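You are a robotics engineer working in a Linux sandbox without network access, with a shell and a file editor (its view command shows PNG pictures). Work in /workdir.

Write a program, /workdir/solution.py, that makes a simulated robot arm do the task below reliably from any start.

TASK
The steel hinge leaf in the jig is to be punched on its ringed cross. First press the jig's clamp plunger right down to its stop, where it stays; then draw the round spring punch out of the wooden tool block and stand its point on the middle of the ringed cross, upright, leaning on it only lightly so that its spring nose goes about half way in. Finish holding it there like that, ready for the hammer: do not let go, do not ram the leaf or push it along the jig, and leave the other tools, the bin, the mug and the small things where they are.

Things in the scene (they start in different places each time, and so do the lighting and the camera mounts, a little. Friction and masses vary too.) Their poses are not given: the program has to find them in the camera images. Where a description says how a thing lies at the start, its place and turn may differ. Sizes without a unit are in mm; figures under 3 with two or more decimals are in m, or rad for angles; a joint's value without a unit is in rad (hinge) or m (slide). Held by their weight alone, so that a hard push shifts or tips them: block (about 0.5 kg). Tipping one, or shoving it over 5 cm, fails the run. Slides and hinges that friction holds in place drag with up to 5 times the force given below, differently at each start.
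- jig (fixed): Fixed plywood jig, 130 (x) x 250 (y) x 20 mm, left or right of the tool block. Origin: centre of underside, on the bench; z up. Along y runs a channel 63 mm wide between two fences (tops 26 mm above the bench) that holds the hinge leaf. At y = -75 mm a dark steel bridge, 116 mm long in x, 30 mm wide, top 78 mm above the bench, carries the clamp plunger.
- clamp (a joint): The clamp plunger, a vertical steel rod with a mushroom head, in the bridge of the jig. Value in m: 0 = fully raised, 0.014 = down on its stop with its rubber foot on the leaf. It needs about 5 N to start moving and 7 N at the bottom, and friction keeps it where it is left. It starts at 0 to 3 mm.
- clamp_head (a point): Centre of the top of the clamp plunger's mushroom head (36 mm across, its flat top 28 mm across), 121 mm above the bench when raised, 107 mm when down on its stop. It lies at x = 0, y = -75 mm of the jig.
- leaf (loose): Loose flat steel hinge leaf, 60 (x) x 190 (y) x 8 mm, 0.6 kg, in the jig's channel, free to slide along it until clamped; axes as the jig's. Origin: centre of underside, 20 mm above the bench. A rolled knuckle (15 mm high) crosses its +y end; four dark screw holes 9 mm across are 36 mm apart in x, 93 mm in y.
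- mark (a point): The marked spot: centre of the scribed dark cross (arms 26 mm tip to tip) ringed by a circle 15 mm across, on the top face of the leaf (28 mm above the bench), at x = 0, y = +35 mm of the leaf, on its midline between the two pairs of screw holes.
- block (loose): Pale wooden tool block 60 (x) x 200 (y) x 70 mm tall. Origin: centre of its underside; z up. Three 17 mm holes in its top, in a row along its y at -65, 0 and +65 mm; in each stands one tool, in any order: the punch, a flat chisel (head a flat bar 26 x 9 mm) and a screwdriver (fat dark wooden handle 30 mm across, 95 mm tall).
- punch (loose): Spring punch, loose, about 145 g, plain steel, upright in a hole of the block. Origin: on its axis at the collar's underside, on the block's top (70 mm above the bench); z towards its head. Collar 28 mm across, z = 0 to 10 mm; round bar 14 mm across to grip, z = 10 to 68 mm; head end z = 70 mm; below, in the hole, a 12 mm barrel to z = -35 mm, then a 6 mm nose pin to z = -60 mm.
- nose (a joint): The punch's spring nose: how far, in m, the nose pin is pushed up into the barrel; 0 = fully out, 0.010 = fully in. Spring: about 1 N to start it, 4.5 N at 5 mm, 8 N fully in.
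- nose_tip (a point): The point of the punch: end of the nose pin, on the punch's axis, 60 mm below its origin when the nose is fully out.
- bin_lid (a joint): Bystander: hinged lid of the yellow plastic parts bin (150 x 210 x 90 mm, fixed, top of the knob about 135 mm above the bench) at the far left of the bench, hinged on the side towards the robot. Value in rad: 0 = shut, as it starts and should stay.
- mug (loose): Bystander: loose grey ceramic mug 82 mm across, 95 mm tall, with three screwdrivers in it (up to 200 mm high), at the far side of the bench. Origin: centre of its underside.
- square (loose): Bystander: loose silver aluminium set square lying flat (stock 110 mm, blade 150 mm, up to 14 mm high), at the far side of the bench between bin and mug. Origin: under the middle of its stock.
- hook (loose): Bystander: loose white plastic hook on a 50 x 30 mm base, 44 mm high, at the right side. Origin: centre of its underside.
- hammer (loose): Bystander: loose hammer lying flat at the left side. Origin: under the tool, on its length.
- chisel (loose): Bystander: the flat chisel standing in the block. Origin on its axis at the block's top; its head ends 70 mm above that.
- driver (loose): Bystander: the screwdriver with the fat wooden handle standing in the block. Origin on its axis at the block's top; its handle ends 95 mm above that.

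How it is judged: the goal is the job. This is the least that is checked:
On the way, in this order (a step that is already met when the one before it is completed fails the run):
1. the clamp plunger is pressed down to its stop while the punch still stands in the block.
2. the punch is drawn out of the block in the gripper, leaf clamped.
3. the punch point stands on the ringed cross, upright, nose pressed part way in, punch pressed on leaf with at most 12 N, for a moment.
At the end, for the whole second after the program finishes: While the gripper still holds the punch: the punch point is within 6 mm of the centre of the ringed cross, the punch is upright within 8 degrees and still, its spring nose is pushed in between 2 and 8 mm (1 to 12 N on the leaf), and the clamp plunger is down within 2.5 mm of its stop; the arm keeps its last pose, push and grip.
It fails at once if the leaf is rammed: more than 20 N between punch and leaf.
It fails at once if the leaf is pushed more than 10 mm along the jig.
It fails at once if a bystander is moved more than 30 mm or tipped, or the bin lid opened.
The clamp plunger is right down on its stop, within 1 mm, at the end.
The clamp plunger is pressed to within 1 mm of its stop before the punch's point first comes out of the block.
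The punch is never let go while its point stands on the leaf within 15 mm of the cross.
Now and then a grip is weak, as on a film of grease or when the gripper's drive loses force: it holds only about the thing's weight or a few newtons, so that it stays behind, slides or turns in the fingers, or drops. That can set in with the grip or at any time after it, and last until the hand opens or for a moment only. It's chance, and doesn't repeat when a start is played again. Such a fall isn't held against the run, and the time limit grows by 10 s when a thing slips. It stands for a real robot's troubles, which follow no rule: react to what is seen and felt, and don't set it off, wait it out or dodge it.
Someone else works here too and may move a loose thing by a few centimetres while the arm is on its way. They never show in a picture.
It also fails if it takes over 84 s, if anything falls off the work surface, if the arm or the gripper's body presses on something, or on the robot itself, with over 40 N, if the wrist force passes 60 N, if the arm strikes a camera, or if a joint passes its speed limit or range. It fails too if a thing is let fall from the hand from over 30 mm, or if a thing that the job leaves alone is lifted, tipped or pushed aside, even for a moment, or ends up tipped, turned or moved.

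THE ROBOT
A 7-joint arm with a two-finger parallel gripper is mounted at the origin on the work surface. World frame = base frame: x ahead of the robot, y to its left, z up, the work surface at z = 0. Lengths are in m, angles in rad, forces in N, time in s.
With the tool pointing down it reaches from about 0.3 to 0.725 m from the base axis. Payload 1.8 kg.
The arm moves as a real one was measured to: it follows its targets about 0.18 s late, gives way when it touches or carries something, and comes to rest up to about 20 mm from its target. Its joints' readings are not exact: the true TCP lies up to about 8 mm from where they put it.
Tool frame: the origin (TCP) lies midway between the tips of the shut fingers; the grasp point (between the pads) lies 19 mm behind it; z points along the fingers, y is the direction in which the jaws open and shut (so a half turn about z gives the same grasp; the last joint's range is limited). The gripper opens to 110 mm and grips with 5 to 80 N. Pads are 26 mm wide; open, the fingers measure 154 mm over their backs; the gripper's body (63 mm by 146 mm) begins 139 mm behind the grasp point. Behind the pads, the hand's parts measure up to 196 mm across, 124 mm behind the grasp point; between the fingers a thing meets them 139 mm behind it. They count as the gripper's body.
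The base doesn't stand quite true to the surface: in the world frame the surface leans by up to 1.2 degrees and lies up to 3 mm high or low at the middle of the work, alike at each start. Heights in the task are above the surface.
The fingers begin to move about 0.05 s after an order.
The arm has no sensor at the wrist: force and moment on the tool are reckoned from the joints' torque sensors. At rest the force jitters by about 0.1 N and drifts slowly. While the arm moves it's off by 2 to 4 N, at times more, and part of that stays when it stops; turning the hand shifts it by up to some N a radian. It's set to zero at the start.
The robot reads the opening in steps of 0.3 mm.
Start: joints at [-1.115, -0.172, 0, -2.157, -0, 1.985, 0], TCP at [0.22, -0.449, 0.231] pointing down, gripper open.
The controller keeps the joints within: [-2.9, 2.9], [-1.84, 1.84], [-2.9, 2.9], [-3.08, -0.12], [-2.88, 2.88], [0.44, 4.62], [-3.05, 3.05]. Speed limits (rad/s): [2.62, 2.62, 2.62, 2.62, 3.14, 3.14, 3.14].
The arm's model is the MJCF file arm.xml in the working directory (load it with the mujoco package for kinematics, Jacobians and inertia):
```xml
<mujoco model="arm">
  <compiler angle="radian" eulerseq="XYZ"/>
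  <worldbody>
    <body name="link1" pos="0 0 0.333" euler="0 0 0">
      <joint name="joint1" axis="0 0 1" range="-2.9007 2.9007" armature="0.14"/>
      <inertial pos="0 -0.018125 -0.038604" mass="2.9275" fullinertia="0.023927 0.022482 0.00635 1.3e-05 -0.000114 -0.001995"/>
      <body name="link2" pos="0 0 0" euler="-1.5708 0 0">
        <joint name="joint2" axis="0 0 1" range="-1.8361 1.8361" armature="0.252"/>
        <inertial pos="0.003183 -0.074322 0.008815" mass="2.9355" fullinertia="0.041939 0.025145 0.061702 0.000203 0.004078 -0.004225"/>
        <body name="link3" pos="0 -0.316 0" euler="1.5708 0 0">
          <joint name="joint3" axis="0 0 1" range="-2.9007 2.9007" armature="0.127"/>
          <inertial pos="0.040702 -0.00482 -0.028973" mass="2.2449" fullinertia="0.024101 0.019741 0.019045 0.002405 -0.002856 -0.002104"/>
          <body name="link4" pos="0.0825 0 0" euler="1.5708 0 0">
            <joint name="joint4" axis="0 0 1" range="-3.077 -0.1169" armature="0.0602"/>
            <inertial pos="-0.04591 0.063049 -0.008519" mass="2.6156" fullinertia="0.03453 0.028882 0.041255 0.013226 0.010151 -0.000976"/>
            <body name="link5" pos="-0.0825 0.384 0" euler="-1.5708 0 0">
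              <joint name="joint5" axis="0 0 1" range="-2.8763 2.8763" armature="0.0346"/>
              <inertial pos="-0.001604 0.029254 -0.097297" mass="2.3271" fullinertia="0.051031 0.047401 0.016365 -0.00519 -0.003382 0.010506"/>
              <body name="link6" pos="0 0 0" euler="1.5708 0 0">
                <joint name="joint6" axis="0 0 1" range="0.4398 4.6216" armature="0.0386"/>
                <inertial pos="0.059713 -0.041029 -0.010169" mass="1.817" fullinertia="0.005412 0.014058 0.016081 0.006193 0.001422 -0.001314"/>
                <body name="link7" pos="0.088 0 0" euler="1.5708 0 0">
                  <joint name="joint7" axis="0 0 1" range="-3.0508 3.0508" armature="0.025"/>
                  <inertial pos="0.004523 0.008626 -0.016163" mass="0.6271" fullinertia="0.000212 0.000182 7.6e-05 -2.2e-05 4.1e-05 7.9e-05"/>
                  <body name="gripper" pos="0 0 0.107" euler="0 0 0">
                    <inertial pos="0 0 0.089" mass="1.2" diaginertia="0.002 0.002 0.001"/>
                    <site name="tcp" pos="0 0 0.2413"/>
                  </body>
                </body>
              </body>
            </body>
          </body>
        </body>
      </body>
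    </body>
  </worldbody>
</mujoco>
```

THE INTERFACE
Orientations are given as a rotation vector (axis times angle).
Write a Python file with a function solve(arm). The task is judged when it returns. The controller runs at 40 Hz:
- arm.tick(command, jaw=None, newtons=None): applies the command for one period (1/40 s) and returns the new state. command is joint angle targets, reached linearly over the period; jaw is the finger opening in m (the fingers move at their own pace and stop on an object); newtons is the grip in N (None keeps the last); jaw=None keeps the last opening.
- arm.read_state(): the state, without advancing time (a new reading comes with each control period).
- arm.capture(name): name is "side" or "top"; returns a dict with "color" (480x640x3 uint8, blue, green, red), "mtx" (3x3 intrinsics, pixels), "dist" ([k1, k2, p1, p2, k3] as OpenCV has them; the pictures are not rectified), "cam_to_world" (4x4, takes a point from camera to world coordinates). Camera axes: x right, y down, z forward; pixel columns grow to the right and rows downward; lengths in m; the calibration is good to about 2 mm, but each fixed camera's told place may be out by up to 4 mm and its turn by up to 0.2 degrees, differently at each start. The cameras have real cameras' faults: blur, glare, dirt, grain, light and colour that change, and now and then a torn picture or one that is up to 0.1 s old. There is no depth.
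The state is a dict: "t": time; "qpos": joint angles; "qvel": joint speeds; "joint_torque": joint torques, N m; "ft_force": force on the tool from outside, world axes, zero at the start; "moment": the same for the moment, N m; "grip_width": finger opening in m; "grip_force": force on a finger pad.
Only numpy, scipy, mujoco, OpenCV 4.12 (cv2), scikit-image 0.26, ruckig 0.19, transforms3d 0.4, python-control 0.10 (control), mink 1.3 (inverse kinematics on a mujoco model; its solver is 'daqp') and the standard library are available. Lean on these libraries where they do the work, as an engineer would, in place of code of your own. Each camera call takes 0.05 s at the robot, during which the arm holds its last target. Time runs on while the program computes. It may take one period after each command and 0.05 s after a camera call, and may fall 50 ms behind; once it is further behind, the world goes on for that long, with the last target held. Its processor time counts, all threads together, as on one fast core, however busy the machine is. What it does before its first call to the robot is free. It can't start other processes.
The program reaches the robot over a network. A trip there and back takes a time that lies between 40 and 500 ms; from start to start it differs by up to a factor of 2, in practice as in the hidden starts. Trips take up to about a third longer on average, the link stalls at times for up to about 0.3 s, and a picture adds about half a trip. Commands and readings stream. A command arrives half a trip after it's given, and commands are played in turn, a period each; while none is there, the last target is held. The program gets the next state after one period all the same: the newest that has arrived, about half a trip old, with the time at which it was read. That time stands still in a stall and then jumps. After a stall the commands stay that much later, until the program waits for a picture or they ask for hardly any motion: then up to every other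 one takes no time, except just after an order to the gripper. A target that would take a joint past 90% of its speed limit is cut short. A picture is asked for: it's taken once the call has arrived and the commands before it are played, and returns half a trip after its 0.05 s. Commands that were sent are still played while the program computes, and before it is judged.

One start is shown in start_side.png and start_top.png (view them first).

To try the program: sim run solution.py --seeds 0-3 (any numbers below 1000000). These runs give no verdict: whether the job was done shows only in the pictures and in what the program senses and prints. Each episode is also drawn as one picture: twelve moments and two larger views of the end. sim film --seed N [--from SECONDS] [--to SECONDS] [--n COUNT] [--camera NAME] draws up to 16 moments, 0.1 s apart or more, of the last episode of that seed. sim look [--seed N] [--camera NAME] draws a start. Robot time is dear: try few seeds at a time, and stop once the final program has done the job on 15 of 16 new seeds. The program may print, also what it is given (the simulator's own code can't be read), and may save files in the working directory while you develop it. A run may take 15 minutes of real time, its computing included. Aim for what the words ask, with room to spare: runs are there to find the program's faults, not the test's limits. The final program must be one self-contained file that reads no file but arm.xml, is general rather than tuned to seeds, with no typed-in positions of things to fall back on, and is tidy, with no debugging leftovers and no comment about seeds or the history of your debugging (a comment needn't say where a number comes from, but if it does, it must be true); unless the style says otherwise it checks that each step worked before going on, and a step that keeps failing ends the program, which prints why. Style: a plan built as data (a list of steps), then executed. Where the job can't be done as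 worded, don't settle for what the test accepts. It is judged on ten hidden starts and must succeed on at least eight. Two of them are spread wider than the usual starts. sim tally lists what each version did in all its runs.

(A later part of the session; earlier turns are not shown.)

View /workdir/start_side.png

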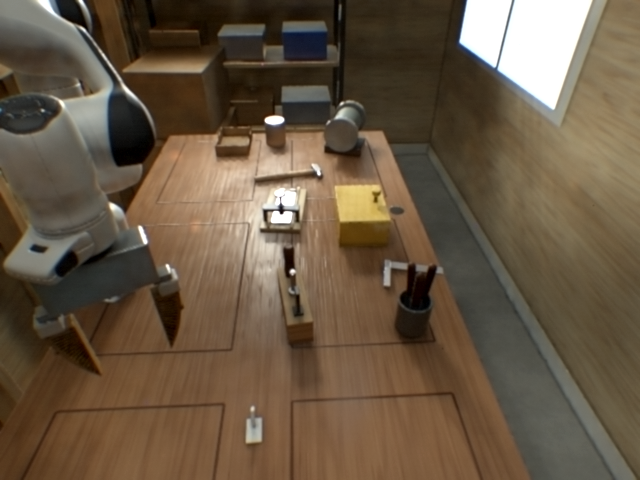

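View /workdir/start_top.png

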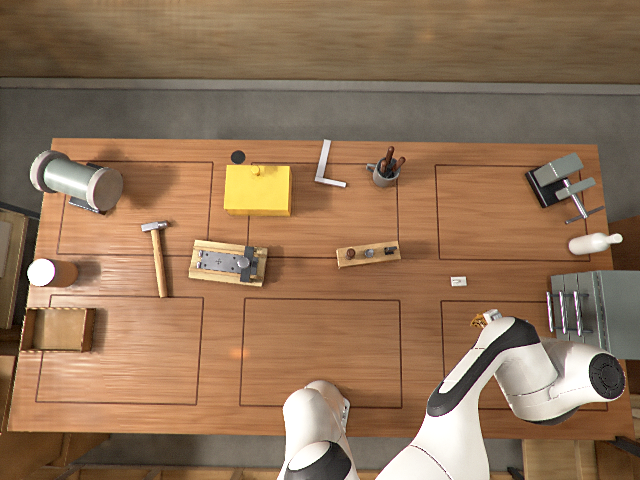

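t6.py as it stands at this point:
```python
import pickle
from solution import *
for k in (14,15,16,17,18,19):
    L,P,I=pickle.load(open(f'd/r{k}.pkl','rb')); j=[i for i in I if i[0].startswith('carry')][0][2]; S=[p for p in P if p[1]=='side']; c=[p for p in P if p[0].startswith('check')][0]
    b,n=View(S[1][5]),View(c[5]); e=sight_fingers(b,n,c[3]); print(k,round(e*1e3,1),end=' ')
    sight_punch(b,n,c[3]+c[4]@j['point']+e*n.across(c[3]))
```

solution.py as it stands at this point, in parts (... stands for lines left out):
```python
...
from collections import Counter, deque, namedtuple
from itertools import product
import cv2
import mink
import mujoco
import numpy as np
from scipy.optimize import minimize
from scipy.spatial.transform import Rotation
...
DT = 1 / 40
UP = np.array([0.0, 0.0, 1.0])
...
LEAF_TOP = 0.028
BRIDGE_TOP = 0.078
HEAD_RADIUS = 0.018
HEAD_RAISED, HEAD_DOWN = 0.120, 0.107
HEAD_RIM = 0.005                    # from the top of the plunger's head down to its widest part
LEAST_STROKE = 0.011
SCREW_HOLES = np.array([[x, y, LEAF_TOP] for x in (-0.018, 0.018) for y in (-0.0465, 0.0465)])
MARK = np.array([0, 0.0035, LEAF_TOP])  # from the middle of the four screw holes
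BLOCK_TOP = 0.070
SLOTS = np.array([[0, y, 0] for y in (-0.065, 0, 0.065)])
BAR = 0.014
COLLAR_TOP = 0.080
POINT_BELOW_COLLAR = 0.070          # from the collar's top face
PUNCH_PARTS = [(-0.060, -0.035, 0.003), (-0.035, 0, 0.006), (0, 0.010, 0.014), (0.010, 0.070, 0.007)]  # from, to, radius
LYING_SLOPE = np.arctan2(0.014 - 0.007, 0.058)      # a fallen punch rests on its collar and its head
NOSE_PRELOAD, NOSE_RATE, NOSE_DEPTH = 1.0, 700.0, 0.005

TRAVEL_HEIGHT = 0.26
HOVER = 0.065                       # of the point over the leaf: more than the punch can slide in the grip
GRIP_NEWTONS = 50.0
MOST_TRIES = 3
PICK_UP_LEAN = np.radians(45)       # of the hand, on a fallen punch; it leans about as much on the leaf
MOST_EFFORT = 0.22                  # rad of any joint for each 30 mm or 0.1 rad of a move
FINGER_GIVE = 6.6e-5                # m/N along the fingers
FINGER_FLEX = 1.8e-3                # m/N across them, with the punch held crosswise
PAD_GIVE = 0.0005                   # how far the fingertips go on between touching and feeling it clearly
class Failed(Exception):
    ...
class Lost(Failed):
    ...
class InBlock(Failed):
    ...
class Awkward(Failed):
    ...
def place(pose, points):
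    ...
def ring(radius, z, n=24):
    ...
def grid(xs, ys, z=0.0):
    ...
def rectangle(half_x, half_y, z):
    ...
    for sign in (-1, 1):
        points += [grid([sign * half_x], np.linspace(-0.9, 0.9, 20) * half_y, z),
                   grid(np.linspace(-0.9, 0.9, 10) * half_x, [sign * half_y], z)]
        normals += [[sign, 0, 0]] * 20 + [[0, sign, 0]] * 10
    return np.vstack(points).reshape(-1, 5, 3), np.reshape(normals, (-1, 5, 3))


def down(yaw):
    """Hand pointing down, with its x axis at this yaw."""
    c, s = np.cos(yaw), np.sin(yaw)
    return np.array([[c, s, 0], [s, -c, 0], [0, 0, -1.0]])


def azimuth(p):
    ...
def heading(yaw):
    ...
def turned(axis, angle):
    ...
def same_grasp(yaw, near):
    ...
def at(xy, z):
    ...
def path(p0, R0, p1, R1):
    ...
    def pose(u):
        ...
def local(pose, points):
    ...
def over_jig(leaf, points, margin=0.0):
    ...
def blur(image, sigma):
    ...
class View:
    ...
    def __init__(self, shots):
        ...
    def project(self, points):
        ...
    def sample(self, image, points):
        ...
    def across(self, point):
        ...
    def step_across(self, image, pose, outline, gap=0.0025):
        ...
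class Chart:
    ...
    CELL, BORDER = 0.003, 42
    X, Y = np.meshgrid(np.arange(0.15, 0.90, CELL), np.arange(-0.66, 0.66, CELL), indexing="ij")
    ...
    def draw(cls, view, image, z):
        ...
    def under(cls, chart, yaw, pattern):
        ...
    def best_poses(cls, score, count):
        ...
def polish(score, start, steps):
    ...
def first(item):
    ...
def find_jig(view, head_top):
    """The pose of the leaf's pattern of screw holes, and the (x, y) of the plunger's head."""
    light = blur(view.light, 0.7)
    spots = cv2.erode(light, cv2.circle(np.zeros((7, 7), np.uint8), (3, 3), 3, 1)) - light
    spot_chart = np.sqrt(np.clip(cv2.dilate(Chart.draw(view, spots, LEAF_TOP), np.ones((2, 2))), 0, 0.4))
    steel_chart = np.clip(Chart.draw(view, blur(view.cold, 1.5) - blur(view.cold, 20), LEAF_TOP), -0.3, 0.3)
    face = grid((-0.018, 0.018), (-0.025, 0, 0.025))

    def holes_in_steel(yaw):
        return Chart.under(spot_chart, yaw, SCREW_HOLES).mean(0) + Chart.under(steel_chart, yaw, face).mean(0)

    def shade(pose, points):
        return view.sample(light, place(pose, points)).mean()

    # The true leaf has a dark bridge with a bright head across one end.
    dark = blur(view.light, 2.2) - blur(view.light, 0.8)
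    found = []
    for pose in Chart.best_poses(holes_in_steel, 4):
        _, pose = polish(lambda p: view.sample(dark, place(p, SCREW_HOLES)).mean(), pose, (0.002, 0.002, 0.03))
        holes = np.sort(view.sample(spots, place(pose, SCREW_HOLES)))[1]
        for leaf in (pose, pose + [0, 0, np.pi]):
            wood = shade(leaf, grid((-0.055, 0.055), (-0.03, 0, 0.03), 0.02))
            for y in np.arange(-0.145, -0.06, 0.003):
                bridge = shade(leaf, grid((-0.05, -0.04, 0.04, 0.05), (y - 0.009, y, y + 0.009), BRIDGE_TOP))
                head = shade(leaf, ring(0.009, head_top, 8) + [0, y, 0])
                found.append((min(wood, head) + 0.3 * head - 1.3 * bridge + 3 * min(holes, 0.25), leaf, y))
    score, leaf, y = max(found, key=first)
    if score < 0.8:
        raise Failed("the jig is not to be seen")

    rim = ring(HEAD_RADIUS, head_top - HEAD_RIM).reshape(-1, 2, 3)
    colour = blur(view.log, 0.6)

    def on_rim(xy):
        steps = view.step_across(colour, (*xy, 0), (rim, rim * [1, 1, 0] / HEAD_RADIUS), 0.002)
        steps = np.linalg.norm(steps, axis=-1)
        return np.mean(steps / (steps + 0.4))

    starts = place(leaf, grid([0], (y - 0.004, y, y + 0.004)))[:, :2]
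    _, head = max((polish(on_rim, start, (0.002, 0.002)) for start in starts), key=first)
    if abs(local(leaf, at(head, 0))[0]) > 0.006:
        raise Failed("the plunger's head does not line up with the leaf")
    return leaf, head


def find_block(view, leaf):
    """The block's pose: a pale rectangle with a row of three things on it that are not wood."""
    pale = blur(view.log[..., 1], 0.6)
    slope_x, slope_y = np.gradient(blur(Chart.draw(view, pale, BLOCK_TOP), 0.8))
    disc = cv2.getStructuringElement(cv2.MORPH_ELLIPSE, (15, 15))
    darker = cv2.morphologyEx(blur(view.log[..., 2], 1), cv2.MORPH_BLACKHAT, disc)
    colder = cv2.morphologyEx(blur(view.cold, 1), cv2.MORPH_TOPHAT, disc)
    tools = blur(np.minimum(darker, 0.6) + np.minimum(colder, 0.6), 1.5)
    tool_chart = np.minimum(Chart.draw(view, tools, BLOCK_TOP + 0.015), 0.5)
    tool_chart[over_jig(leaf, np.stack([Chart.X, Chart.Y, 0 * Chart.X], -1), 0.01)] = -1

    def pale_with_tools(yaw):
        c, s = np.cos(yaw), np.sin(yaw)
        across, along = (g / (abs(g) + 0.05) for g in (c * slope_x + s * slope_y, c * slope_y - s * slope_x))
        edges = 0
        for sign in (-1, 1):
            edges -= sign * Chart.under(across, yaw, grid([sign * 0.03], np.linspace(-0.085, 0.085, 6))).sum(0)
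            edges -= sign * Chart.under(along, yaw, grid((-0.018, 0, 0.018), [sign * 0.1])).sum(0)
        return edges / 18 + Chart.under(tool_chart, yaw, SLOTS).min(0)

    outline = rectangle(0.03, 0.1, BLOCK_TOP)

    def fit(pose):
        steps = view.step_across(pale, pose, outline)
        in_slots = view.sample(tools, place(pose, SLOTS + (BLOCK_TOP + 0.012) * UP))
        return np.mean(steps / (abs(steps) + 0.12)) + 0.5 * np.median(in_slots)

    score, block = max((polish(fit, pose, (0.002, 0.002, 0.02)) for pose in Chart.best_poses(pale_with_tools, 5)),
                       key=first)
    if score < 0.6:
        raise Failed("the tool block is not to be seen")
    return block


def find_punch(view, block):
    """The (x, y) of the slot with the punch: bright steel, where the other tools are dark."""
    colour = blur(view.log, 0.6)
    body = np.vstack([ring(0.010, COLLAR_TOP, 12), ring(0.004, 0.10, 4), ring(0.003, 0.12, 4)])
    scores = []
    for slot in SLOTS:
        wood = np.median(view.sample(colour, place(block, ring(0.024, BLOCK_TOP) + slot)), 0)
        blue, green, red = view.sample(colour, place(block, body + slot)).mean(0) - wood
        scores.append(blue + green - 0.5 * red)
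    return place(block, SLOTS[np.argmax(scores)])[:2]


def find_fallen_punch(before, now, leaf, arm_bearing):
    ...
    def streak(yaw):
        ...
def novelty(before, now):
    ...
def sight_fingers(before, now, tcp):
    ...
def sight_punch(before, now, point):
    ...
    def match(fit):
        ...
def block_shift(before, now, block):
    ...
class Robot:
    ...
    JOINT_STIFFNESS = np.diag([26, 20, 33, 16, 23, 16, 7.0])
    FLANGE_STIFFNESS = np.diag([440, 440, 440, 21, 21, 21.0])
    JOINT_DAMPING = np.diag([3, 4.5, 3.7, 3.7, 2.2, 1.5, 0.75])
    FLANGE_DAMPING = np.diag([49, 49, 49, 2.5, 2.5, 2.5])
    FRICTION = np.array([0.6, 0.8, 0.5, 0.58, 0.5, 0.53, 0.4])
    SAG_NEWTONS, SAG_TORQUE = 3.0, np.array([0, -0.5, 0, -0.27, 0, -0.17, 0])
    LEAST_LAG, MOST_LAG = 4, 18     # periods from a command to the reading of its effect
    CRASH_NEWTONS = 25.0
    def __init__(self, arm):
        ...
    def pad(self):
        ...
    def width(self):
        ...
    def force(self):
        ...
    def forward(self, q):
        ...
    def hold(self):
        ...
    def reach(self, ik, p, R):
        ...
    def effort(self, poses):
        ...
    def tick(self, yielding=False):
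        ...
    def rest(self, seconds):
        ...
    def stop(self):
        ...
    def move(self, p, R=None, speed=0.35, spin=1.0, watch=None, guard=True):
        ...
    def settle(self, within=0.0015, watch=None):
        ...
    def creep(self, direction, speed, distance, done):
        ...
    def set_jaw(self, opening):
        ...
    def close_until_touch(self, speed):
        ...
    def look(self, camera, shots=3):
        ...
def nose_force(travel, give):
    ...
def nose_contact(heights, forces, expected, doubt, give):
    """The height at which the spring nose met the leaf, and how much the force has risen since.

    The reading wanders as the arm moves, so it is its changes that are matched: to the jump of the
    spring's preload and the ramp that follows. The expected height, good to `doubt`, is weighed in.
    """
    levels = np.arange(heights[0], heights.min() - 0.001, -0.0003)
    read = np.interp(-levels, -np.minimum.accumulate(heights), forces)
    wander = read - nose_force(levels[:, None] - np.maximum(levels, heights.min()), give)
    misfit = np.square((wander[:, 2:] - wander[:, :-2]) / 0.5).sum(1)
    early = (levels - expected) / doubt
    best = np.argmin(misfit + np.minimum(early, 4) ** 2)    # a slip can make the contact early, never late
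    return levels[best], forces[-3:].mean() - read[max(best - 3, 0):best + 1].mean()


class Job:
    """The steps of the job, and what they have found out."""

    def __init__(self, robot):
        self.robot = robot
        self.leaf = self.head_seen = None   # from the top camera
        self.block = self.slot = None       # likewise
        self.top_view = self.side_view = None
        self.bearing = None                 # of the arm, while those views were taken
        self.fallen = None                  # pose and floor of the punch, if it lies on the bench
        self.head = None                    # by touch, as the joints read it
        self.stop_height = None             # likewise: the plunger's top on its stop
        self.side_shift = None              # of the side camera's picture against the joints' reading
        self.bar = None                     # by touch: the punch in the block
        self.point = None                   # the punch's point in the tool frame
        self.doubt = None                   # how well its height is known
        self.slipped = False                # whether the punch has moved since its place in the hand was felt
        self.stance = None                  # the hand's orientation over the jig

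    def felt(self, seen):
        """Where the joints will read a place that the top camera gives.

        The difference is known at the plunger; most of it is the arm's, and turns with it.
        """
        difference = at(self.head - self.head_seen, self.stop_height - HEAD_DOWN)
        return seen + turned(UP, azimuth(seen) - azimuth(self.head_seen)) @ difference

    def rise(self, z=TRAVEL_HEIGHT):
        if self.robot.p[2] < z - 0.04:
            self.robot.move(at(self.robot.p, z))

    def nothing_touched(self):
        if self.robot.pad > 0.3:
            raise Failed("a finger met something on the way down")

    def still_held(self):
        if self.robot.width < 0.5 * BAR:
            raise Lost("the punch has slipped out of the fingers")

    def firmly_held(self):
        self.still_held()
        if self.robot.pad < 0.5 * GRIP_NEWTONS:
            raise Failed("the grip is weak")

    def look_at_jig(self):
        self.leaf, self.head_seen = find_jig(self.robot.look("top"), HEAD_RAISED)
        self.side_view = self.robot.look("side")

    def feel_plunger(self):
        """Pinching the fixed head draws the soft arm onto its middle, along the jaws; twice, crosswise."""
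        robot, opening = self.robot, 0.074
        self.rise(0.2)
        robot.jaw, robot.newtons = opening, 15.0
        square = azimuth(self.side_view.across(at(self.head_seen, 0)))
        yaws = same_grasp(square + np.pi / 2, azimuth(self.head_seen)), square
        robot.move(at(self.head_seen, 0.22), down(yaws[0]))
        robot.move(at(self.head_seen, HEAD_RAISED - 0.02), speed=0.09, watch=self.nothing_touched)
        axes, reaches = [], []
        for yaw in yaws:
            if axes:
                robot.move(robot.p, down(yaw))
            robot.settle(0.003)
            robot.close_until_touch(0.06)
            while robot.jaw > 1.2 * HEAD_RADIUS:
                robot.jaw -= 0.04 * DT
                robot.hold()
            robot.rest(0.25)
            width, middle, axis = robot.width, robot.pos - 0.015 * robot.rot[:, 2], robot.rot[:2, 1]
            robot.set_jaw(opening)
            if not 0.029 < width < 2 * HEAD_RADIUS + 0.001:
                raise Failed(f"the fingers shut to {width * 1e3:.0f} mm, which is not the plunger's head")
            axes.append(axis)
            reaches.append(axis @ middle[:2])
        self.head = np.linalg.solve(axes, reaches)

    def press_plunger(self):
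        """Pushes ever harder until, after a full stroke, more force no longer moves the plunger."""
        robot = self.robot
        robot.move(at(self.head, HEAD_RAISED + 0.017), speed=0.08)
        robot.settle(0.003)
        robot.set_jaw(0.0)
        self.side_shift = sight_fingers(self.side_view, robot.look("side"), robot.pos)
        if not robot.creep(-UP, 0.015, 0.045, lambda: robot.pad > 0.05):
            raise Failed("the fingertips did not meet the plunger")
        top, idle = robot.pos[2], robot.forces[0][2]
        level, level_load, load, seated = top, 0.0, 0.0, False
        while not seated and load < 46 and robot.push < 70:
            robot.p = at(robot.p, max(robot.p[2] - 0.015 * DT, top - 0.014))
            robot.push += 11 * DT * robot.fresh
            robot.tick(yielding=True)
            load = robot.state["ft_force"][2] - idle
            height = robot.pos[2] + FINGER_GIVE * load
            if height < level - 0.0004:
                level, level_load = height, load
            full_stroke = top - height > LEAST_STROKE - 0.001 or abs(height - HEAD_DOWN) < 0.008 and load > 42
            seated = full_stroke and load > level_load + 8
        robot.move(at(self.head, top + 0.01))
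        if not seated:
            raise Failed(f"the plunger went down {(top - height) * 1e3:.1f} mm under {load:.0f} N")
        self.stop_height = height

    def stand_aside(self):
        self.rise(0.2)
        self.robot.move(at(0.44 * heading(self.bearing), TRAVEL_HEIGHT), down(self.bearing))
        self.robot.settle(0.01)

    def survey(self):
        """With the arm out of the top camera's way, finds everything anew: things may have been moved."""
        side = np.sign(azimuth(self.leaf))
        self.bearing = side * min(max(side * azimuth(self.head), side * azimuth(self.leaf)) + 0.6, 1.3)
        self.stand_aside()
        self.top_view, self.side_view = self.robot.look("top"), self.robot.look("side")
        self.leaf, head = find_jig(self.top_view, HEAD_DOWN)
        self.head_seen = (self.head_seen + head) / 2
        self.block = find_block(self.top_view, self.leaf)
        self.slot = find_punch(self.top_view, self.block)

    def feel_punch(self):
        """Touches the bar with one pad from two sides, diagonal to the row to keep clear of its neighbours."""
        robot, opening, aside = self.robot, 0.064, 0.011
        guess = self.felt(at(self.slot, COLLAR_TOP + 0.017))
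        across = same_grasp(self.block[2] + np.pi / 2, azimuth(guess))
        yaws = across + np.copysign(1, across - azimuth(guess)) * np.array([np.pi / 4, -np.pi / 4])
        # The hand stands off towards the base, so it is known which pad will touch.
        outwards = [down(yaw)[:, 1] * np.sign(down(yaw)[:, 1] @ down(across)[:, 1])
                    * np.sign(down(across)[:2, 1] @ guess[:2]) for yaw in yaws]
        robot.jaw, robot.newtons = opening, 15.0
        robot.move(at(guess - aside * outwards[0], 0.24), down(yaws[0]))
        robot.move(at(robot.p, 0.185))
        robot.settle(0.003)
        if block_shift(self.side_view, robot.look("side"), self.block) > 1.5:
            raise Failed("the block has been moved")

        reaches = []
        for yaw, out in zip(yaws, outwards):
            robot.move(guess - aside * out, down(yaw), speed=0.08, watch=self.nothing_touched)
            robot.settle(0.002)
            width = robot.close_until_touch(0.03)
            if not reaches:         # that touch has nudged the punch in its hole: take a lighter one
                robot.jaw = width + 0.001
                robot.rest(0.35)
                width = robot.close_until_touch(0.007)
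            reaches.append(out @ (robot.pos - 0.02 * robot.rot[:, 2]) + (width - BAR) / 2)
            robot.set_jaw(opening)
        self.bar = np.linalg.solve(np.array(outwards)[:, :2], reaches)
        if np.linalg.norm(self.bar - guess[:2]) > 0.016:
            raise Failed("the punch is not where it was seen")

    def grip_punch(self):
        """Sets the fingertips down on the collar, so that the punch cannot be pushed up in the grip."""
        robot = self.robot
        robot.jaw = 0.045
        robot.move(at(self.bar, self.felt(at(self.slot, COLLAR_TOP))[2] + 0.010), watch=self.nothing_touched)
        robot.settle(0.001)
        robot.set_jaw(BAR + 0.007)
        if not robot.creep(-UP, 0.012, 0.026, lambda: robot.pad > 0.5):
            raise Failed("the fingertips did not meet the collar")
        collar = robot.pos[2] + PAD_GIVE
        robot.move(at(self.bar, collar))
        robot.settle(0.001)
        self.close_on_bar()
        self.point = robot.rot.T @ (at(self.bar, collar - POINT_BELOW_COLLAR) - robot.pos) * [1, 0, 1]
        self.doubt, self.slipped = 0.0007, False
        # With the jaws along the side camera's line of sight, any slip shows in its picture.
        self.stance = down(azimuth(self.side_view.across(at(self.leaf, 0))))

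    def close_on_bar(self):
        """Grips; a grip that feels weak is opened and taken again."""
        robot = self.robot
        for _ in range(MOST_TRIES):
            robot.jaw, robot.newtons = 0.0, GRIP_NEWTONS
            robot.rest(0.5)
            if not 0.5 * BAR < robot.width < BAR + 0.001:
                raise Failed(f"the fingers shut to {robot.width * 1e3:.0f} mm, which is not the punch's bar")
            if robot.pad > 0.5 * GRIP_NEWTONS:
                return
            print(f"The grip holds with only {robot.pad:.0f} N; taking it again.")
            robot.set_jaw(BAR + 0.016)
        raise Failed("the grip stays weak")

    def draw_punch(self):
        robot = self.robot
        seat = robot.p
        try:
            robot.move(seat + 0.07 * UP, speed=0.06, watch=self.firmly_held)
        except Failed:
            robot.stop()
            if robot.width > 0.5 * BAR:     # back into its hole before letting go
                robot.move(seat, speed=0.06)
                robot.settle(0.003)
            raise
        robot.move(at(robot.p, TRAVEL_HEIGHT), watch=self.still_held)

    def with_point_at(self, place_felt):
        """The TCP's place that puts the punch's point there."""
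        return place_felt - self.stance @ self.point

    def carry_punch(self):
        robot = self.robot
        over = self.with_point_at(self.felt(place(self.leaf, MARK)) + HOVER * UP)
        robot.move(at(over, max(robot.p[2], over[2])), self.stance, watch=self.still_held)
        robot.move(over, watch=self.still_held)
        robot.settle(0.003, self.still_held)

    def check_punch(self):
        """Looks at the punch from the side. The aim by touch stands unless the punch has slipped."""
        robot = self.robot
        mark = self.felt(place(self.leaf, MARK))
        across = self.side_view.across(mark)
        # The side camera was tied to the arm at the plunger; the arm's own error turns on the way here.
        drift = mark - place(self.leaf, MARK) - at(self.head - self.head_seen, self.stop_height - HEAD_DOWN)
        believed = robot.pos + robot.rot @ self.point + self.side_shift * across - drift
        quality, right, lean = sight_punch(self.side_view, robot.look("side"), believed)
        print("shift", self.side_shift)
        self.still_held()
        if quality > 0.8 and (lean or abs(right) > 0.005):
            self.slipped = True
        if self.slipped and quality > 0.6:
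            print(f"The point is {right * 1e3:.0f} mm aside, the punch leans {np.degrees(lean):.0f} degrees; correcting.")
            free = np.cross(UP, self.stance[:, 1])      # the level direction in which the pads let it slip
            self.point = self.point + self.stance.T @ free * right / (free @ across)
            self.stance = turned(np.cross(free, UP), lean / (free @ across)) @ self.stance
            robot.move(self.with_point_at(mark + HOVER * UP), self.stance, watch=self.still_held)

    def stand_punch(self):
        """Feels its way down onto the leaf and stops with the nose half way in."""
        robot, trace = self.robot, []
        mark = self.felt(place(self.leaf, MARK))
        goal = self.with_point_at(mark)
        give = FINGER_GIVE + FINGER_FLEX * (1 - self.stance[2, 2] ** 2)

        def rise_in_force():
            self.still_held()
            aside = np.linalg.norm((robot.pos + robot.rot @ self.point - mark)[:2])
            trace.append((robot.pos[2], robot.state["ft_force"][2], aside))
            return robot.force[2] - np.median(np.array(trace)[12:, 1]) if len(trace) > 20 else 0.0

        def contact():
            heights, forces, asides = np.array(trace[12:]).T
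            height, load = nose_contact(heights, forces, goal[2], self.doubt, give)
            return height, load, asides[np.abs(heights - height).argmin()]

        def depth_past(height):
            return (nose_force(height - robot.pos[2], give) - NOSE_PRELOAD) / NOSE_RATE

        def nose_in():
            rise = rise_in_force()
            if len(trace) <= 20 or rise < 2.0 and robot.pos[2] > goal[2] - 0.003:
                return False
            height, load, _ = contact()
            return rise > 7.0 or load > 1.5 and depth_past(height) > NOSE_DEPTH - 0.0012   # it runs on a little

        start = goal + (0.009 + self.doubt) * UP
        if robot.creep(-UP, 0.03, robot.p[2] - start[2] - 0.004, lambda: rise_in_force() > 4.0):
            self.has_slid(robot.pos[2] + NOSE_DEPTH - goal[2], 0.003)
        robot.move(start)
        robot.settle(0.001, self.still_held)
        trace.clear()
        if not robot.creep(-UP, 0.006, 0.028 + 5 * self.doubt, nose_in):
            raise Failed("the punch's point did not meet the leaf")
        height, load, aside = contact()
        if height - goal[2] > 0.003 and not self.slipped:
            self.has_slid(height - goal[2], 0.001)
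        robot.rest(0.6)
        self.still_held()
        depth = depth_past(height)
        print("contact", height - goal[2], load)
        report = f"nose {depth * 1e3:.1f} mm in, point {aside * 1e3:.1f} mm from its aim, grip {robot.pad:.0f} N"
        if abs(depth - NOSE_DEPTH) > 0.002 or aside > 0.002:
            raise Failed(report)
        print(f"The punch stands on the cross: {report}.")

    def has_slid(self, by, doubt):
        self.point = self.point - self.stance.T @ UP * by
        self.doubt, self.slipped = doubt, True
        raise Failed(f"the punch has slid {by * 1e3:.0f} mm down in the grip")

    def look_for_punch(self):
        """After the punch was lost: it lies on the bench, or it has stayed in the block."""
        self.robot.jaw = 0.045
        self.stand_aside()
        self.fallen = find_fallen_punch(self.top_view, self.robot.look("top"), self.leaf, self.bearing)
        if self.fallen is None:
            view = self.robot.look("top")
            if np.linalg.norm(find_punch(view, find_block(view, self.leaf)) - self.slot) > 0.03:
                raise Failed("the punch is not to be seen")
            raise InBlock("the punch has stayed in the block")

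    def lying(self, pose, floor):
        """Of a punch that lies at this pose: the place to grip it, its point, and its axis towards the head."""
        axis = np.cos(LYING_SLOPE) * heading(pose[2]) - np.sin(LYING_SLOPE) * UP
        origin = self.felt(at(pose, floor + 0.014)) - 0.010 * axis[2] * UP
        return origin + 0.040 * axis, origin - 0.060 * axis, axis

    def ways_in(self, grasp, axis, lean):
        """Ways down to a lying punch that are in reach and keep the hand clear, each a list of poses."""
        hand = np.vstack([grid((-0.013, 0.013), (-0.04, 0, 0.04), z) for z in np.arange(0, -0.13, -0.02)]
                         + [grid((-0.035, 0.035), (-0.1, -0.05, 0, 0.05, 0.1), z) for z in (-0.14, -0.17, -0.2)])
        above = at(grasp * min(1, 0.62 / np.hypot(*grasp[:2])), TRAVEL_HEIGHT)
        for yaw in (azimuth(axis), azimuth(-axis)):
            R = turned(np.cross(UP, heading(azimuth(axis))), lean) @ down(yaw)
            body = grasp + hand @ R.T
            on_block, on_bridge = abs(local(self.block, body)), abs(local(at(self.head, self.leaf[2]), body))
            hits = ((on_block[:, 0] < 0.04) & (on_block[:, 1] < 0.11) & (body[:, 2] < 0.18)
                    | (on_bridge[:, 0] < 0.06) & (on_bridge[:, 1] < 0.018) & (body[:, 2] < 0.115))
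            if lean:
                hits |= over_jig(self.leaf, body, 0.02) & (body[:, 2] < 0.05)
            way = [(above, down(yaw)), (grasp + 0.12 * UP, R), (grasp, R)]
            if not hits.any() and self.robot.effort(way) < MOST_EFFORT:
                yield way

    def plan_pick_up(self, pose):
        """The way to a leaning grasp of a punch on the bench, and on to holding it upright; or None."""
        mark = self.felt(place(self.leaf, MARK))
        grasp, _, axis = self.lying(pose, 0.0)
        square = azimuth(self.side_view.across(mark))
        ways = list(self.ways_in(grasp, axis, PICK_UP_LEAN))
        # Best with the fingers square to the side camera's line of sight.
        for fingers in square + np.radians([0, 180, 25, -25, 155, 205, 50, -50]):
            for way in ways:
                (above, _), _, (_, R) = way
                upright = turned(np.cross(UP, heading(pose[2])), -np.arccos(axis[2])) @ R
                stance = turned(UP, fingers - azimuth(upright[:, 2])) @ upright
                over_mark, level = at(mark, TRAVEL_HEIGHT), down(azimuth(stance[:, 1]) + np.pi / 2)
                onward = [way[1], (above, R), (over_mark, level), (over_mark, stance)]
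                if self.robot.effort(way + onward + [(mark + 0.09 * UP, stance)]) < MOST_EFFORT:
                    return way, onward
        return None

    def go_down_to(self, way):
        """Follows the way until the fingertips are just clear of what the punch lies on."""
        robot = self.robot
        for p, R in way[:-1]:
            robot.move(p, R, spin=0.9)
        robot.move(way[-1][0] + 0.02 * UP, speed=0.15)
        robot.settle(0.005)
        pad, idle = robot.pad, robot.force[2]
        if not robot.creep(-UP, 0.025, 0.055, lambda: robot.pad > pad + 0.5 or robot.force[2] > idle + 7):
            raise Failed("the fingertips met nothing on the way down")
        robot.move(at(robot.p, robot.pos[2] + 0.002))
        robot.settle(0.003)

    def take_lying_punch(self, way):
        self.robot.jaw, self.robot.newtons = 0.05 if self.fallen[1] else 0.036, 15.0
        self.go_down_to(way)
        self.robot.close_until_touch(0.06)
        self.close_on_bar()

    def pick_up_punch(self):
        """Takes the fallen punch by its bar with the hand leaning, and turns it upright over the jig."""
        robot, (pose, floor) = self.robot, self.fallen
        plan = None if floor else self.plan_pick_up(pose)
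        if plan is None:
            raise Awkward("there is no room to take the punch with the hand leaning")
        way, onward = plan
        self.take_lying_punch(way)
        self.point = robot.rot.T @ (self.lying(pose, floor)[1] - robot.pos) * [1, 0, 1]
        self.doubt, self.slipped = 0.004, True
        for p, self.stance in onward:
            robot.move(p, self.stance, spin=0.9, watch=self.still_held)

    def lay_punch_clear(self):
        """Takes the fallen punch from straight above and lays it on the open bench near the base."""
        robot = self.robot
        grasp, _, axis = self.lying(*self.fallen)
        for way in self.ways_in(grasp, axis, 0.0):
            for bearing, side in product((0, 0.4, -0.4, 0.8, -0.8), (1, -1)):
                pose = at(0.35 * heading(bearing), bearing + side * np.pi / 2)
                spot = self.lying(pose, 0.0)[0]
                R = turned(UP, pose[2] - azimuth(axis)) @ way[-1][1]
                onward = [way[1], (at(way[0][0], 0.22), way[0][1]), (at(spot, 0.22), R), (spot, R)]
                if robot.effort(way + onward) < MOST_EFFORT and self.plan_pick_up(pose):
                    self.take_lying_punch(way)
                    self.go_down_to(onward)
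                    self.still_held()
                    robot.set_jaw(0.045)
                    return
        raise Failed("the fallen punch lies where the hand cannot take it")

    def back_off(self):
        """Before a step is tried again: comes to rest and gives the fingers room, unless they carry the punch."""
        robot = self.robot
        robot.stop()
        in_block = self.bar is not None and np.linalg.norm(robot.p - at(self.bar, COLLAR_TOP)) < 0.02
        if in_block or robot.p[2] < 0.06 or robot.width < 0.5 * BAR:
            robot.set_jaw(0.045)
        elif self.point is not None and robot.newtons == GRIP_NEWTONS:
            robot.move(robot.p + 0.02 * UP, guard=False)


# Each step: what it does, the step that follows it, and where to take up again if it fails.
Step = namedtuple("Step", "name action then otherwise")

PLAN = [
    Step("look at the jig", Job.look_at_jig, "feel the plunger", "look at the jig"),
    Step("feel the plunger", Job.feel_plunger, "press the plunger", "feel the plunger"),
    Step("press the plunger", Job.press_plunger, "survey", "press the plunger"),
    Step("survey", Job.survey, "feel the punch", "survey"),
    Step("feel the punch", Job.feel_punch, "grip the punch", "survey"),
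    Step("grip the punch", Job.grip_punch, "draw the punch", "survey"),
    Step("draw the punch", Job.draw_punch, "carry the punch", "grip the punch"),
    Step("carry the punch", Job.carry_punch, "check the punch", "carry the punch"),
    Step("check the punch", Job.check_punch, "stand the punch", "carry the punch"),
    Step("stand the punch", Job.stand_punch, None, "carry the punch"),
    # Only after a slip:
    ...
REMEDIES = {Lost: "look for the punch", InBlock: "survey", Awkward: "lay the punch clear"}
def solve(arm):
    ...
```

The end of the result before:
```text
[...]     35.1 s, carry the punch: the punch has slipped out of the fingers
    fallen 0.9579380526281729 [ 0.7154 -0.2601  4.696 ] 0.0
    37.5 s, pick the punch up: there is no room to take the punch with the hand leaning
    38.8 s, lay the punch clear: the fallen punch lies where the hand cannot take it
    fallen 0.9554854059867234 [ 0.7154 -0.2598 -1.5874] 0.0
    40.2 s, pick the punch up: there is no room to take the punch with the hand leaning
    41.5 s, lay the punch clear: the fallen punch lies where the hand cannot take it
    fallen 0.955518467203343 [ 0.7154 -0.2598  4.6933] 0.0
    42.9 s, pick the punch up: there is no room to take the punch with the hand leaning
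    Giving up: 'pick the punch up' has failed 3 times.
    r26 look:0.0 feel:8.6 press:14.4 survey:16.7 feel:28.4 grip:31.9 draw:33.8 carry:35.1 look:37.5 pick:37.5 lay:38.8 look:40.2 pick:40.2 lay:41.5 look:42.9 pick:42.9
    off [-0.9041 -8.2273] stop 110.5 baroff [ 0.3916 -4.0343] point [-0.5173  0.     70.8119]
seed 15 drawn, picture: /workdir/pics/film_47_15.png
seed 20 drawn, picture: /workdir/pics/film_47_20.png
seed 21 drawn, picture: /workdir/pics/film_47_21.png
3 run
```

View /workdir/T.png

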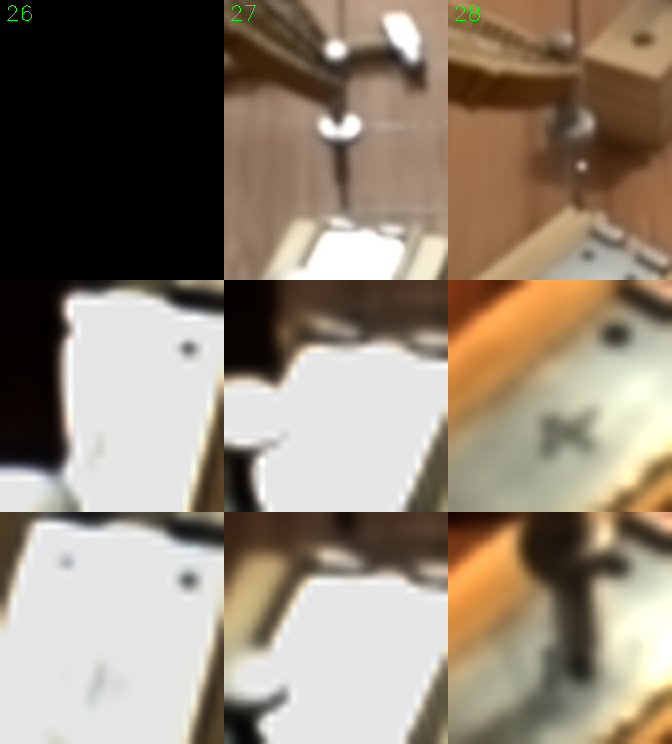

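```bash
cd /workdir; python - <<'E'
exec(open('ed.py').read())
rep('''        def depth_past(height):
            return (nose_force(height - robot.pos[2], give) - NOSE_PRELOAD) / NOSE_RATE
''','''        def nose_depth(height, load):
            """From the travel past contact; the softer the grip, the more from the force that is read."""
            share = give / (give + 1 / NOSE_RATE)
            return ((1 - share) * nose_force(height - robot.pos[2], give) + share * load - NOSE_PRELOAD) / NOSE_RATE
''')
rep("depth_past(height) > NOSE_DEPTH","nose_depth(height, load) > NOSE_DEPTH")
rep("depth = depth_past(height)","depth = nose_depth(height, load)")
rep("side * min(max(side * azimuth(self.head), side * azimuth(self.leaf)) + 0.6, 1.3)","side * np.clip(max(side * azimuth(self.head), side * azimuth(self.leaf)) + 0.6, 1.15, 1.4)")
save()
E
cat > audit.py <<'E'
import pickle,glob,sys,solution
from multiprocessing import Pool
src=open('solution.py').read().replace("    if score < 0.8:","    D['jig']=score\n    if score < 0.8:").replace("    if score < 0.6:","    D['blk']=score\n    if score < 0.6:").replace("    return place(block, SLOTS[np.argmax","    D['p']=np.sort(scores)\n    return place(block, SLOTS[np.argmax")
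D={}; exec(src); np.set_printoptions(precision=1,suppress=True,linewidth=200)
def one(k):
    L,P,I=pickle.load(open(f'd/r{k}.pkl','rb')); j=[i for i in I if i[0]=='feel the punch'][-1][2]; J=Job(None); vars(J).update(j); s=''
    for p,h in ((P[0],.12),([p for p in P if p[0]=='survey' and p[1]=='top'][-1],.107)):
        v=View(p[5]); l,hd=find_jig(v,h); b=find_block(v,l); sl=find_punch(v,b)
        e=local(at(j['bar'],b[2]),J.felt(at(sl,0)))[:2]*1e3
        s+=' | jig %.2f blk %.2f margin %.2f err %s yaw %.1f'%(D['jig'],D['blk'],D['p'][2]-D['p'][1],e,np.degrees(b[2]))
    S=[p for p in P if p[1]=='side']; a=[p for p in S if p[0]=='survey'][-1]; c=[p for p in S if p[0]=='feel the punch'][-1]
    return f'{k} {s} shift {block_shift(View(a[5]),View(c[5]),j["block"])}'
if __name__=='__main__': print('\n'.join(Pool(4).map(one,range(int(sys.argv[1]),int(sys.argv[2])))))
E
OMP_NUM_THREADS=1 python audit.py 0 29
```

```text
0  | jig 2.08 blk 1.14 margin 1.06 err [ 0.6 -3.3] yaw -15.8 | jig 2.08 blk 1.15 margin 1.10 err [ 0.6 -3.6] yaw -15.8 shift 0.0
1  | jig 1.56 blk 1.22 margin 0.94 err [-1.1 -2.6] yaw -22.8 | jig 1.50 blk 1.21 margin 1.06 err [-1.1 -2.4] yaw -22.9 shift 0.0
2  | jig 2.02 blk 0.89 margin 0.73 err [-5.3 -1.8] yaw -9.0 | jig 1.99 blk 0.88 margin 0.67 err [-5.8 -2.1] yaw -9.5 shift 0.0
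3  | jig 1.93 blk 1.22 margin 0.80 err [ 0.9 -1.1] yaw -12.5 | jig 1.92 blk 1.22 margin 0.79 err [ 0.9 -1.1] yaw -12.5 shift 0.0
4  | jig 1.93 blk 1.21 margin 0.38 err [-0.9 -1.1] yaw -23.9 | jig 1.93 blk 1.21 margin 0.41 err [-1.1 -1.2] yaw -23.8 shift 0.0
5  | jig 1.88 blk 1.11 margin 0.63 err [-1.6  0.9] yaw -14.4 | jig 1.84 blk 1.12 margin 0.71 err [-1.7  1.1] yaw -14.4 shift 0.0
6  | jig 1.90 blk 1.10 margin 1.03 err [-0.2  2.8] yaw 21.0 | jig 1.88 blk 1.09 margin 1.02 err [-0.3  2.8] yaw 20.7 shift 0.0
7  | jig 2.21 blk 1.05 margin 1.59 err [-1.1 -3.6] yaw -7.8 | jig 2.24 blk 1.07 margin 1.69 err [-1.  -3.5] yaw -8.0 shift 0.0
8  | jig 1.78 blk 1.04 margin 1.36 err [-1.8  6.3] yaw 24.3 | jig 1.62 blk 1.00 margin 1.22 err [-1.4  6. ] yaw 24.4 shift 0.0
9  | jig 1.77 blk 1.14 margin 1.25 err [1.9 2.7] yaw 23.0 | jig 1.79 blk 1.12 margin 0.99 err [ 2.4 -1.1] yaw 22.1 shift 0.0
10  | jig 1.92 blk 1.07 margin 1.45 err [-3.3  5.1] yaw -4.1 | jig 1.92 blk 1.07 margin 1.51 err [-3.3  4.8] yaw -4.2 shift 0.0
11  | jig 1.91 blk 1.12 margin 0.86 err [-2.3  3.8] yaw 9.2 | jig 1.87 blk 1.13 margin 0.79 err [-2.3  3.8] yaw 9.2 shift 0.0
12  | jig 1.55 blk 1.14 margin 0.67 err [-1.7  0.2] yaw -14.9 | jig 1.56 blk 1.05 margin 0.53 err [-1.7  0.3] yaw -14.8 shift 0.0
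13  | jig 1.64 blk 1.16 margin 1.35 err [-2.6  3. ] yaw -31.8 | jig 1.53 blk 1.18 margin 1.32 err [-2.3  3.1] yaw -31.7 shift 0.0
14  | jig 1.98 blk 1.10 margin 0.97 err [-1.1 -0.8] yaw -29.3 | jig 1.98 blk 1.08 margin 0.80 err [-1.3 -0.8] yaw -29.4 shift 0.0
15  | jig 2.06 blk 1.07 margin 1.01 err [ 1.6 -5. ] yaw -9.1 | jig 2.11 blk 1.08 margin 1.09 err [ 1.  -5.6] yaw -9.0 shift 0.0
16  | jig 2.02 blk 0.89 margin 0.73 err [-5.6  0.1] yaw -9.0 | jig 2.03 blk 0.91 margin 0.69 err [-4.2 -1.4] yaw -7.8 shift 0.0
17  | jig 1.92 blk 1.07 margin 1.45 err [-3.   3.7] yaw -4.1 | jig 1.92 blk 1.08 margin 1.50 err [-3.   3.6] yaw -4.2 shift 0.0
18  | jig 1.93 blk 1.26 margin 0.65 err [2. 5.] yaw 7.2 | jig 1.92 blk 1.27 margin 0.62 err [2.  4.9] yaw 7.2 shift 0.0
19  | jig 1.62 blk 0.92 margin 1.12 err [0.4 1.7] yaw -8.2 | jig 1.59 blk 0.91 margin 1.12 err [0.6 1.6] yaw -8.1 shift 0.0
20  | jig 1.64 blk 1.12 margin 0.82 err [-1.4  1.9] yaw -13.0 | jig 1.60 blk 1.13 margin 0.86 err [-1.5  1.5] yaw -13.0 shift 0.0
21  | jig 1.98 blk 1.10 margin 0.97 err [-0.9 -0.6] yaw -29.3 | jig 1.98 blk 1.08 margin 0.74 err [-1.1 -0.8] yaw -29.4 shift 0.0
22  | jig 2.06 blk 1.07 margin 1.01 err [ 1.5 -5.5] yaw -9.1 | jig 2.07 blk 1.15 margin 1.07 err [ 0.8 -4.8] yaw -9.0 shift 0.0
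23  | jig 2.06 blk 1.07 margin 1.01 err [ 1.1 -5.5] yaw -9.1 | jig 2.09 blk 1.11 margin 0.63 err [0.5 5.5] yaw -9.0 shift 0.0
24  | jig 1.98 blk 1.10 margin 0.97 err [-1.2 -1.1] yaw -29.3 | jig 1.96 blk 1.08 margin 0.76 err [-1.2 -1.2] yaw -29.3 shift 0.0
25  | jig 1.64 blk 1.12 margin 0.82 err [-1.3  2. ] yaw -13.0 | jig 1.60 blk 1.13 margin 0.84 err [-1.4  1.6] yaw -12.9 shift 0.0
26  | jig 1.96 blk 1.10 margin 1.53 err [ 5.2 -0.9] yaw -14.4 | jig 1.97 blk 1.09 margin 1.53 err [ 5.3 -1. ] yaw -14.4 shift 0.0
27  | jig 1.90 blk 1.09 margin 0.33 err [1.  6.5] yaw 2.5 | jig 1.95 blk 1.08 margin 0.38 err [1.3 6.2] yaw 2.4 shift 0.0
28  | jig 1.98 blk 1.10 margin 0.97 err [-1.1 -0.8] yaw -29.3 | jig 1.98 blk 1.08 margin 0.81 err [-1.2 -0.7] yaw -29.4 shift 0.0
```

```bash
cd /workdir; python - <<'E'
exec(open('ed.py').read())
rep('''    return place(block, SLOTS[np.argmax(scores)])[:2]
''','''    slot, cold = SLOTS[np.argmax(scores)], blur(view.cold, 0.6)

    def on_collar(xy):
        steps = view.step_across(cold, (*xy, 0), circle(COLLAR_RADIUS, COLLAR_TOP - 0.004))
        return np.mean(steps / (abs(steps) + 0.15))

    starts = place(block, slot + grid((-0.003, 0, 0.003), np.arange(-0.012, 0.013, 0.003)))[:, :2]
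    return polish(on_collar, max(starts, key=on_collar), (0.002, 0.002))[1]
''')
rep('''"""The (x, y) of the slot with the punch: bright steel, where the other tools are dark."""''','''"""The (x, y) of the punch in the block: bright steel, where the other tools are dark."""''')
rep('''def down(yaw)''','''def circle(radius, z):
    """Points on a circle and their outward normals, in runs of two."""
    return ring(radius, z).reshape(-1, 2, 3), ring(1.0, 0.0).reshape(-1, 2, 3)


def down(yaw)''')
rep("    rim = ring(HEAD_RADIUS, head_top - HEAD_RIM).reshape(-1, 2, 3)\n    colour = blur(view.log, 0.6)\n","    rim, colour = circle(HEAD_RADIUS, head_top - HEAD_RIM), blur(view.log, 0.6)\n")
rep("(rim, rim * [1, 1, 0] / HEAD_RADIUS), 0.002)","rim, 0.002)")
rep("COLLAR_TOP = 0.080\n","COLLAR_TOP, COLLAR_RADIUS = 0.080, 0.014\n")
save()
E
sed -i 's/    return place(block, SLOTS\[np.argmax/    slot, cold = SLOTS[np.argmax/g' audit.py; OMP_NUM_THREADS=1 python audit.py 0 29 | sed 's/jig [0-9.]* blk [0-9.]* margin [0-9.]*//g'
python - <<'E'
import pickle
from solution import *
R=[]
for k in list(range(0,16))+[18,19,20,23,26,27,9,2]:
    L,P,I=pickle.load(open(f'd/r{k}.pkl','rb')); v=View([p for p in P if p[0]=='survey' and p[1]=='top'][-1][5]); l,_=find_jig(v,.107); sl=find_punch(v,find_block(v,l))
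    im=cv2.resize((np.exp(v.log)-12).astype('u1'),None,fx=8,fy=8,interpolation=cv2.INTER_CUBIC)
    for u in v.project(at(sl,0)+ring(.014,.076)): cv2.circle(im,tuple(np.rint((u+.5)*8-.5).astype(int)),1,(0,0,255),-1)
    u=(v.project(at(sl,.08))*8).astype(int); R.append(im[u[1]-100:u[1]+100,u[0]-100:u[0]+100])
cv2.imwrite('T.png',np.vstack([np.hstack(R[i:i+8]) for i in (0,8,16)]))
E
```

View /workdir/T.png

```text
0  |  err [2.8 2.3] yaw -15.8 |  err [3.3 2.9] yaw -15.8 shift 0.0
1  |  err [-0.1 -2.9] yaw -22.8 |  err [-0.1 -2.8] yaw -22.9 shift 0.0
2  |  err [ 1.7 -0.9] yaw -9.0 |  err [ 0.  -2.3] yaw -9.5 shift 0.0
3  |  err [ 2.7 -3.5] yaw -12.5 |  err [ 2.7 -3.7] yaw -12.5 shift 0.0
4  |  err [1.3 3.4] yaw -23.9 |  err [1.2 3.4] yaw -23.8 shift 0.0
5  |  err [ 2.3 -1.9] yaw -14.4 |  err [ 1.2 -1.6] yaw -14.4 shift 0.0
6  |  err [-0.2 -0.8] yaw 21.0 |  err [-0.3 -0.8] yaw 20.7 shift 0.0
7  |  err [ 1.1 -0.8] yaw -7.8 |  err [ 0.9 -0.8] yaw -8.0 shift 0.0
8  |  err [-1.5  7.3] yaw 24.3 |  err [-1.   7.1] yaw 24.4 shift 0.0
9  |  err [4.4 2. ] yaw 23.0 |  err [4.3 2.1] yaw 22.1 shift 0.0
10  |  err [-3.8  3.9] yaw -4.1 |  err [-4.   3.5] yaw -4.2 shift 0.0
11  |  err [-0.8  5. ] yaw 9.2 |  err [-0.7  4.8] yaw 9.2 shift 0.0
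12  |  err [-1.8  1. ] yaw -14.9 |  err [-1.7  0.9] yaw -14.8 shift 0.0
13  |  err [0.6 3.2] yaw -31.8 |  err [0.6 2.5] yaw -31.7 shift 0.0
14  |  err [-0.9  0.8] yaw -29.3 |  err [-1.   0.7] yaw -29.4 shift 0.0
15  |  err [ 1.7 -3.6] yaw -9.1 |  err [ 1.9 -3.6] yaw -9.0 shift 0.0
16  |  err [1.4 1. ] yaw -9.0 |  err [0.2 0.4] yaw -7.8 shift 0.0
17  |  err [-3.5  2.5] yaw -4.1 |  err [-3.7  2.6] yaw -4.2 shift 0.0
18  |  err [2.7 5.5] yaw 7.2 |  err [2.7 5.3] yaw 7.2 shift 0.0
19  |  err [ 1.2 -1.6] yaw -8.2 |  err [ 1.3 -1.7] yaw -8.1 shift 0.0
20  |  err [-0.3  0. ] yaw -13.0 |  err [-0.3  0.2] yaw -13.0 shift 0.0
21  |  err [-0.7  1. ] yaw -29.3 |  err [-0.9  0.9] yaw -29.4 shift 0.0
22  |  err [ 1.6 -4. ] yaw -9.1 |  err [ 1.3 -3.4] yaw -9.0 shift 0.0
23  |  err [ 1.2 -4. ] yaw -9.1 |  err [ 1.6 -3.9] yaw -9.0 shift 0.0
24  |  err [-0.9  0.5] yaw -29.3 |  err [-1.   0.6] yaw -29.3 shift 0.0
25  |  err [-0.2  0.2] yaw -13.0 |  err [0.1 0.1] yaw -12.9 shift 0.0
26  |  err [5.2 1.2] yaw -14.4 |  err [5.4 1.1] yaw -14.4 shift 0.0
27  |  err [ 1.9 -5.9] yaw 2.5 |  err [ 1.9 -6.5] yaw 2.4 shift 0.0
28  |  err [-0.9  0.8] yaw -29.3 |  err [-1.1  0.7] yaw -29.4 shift 0.0
```

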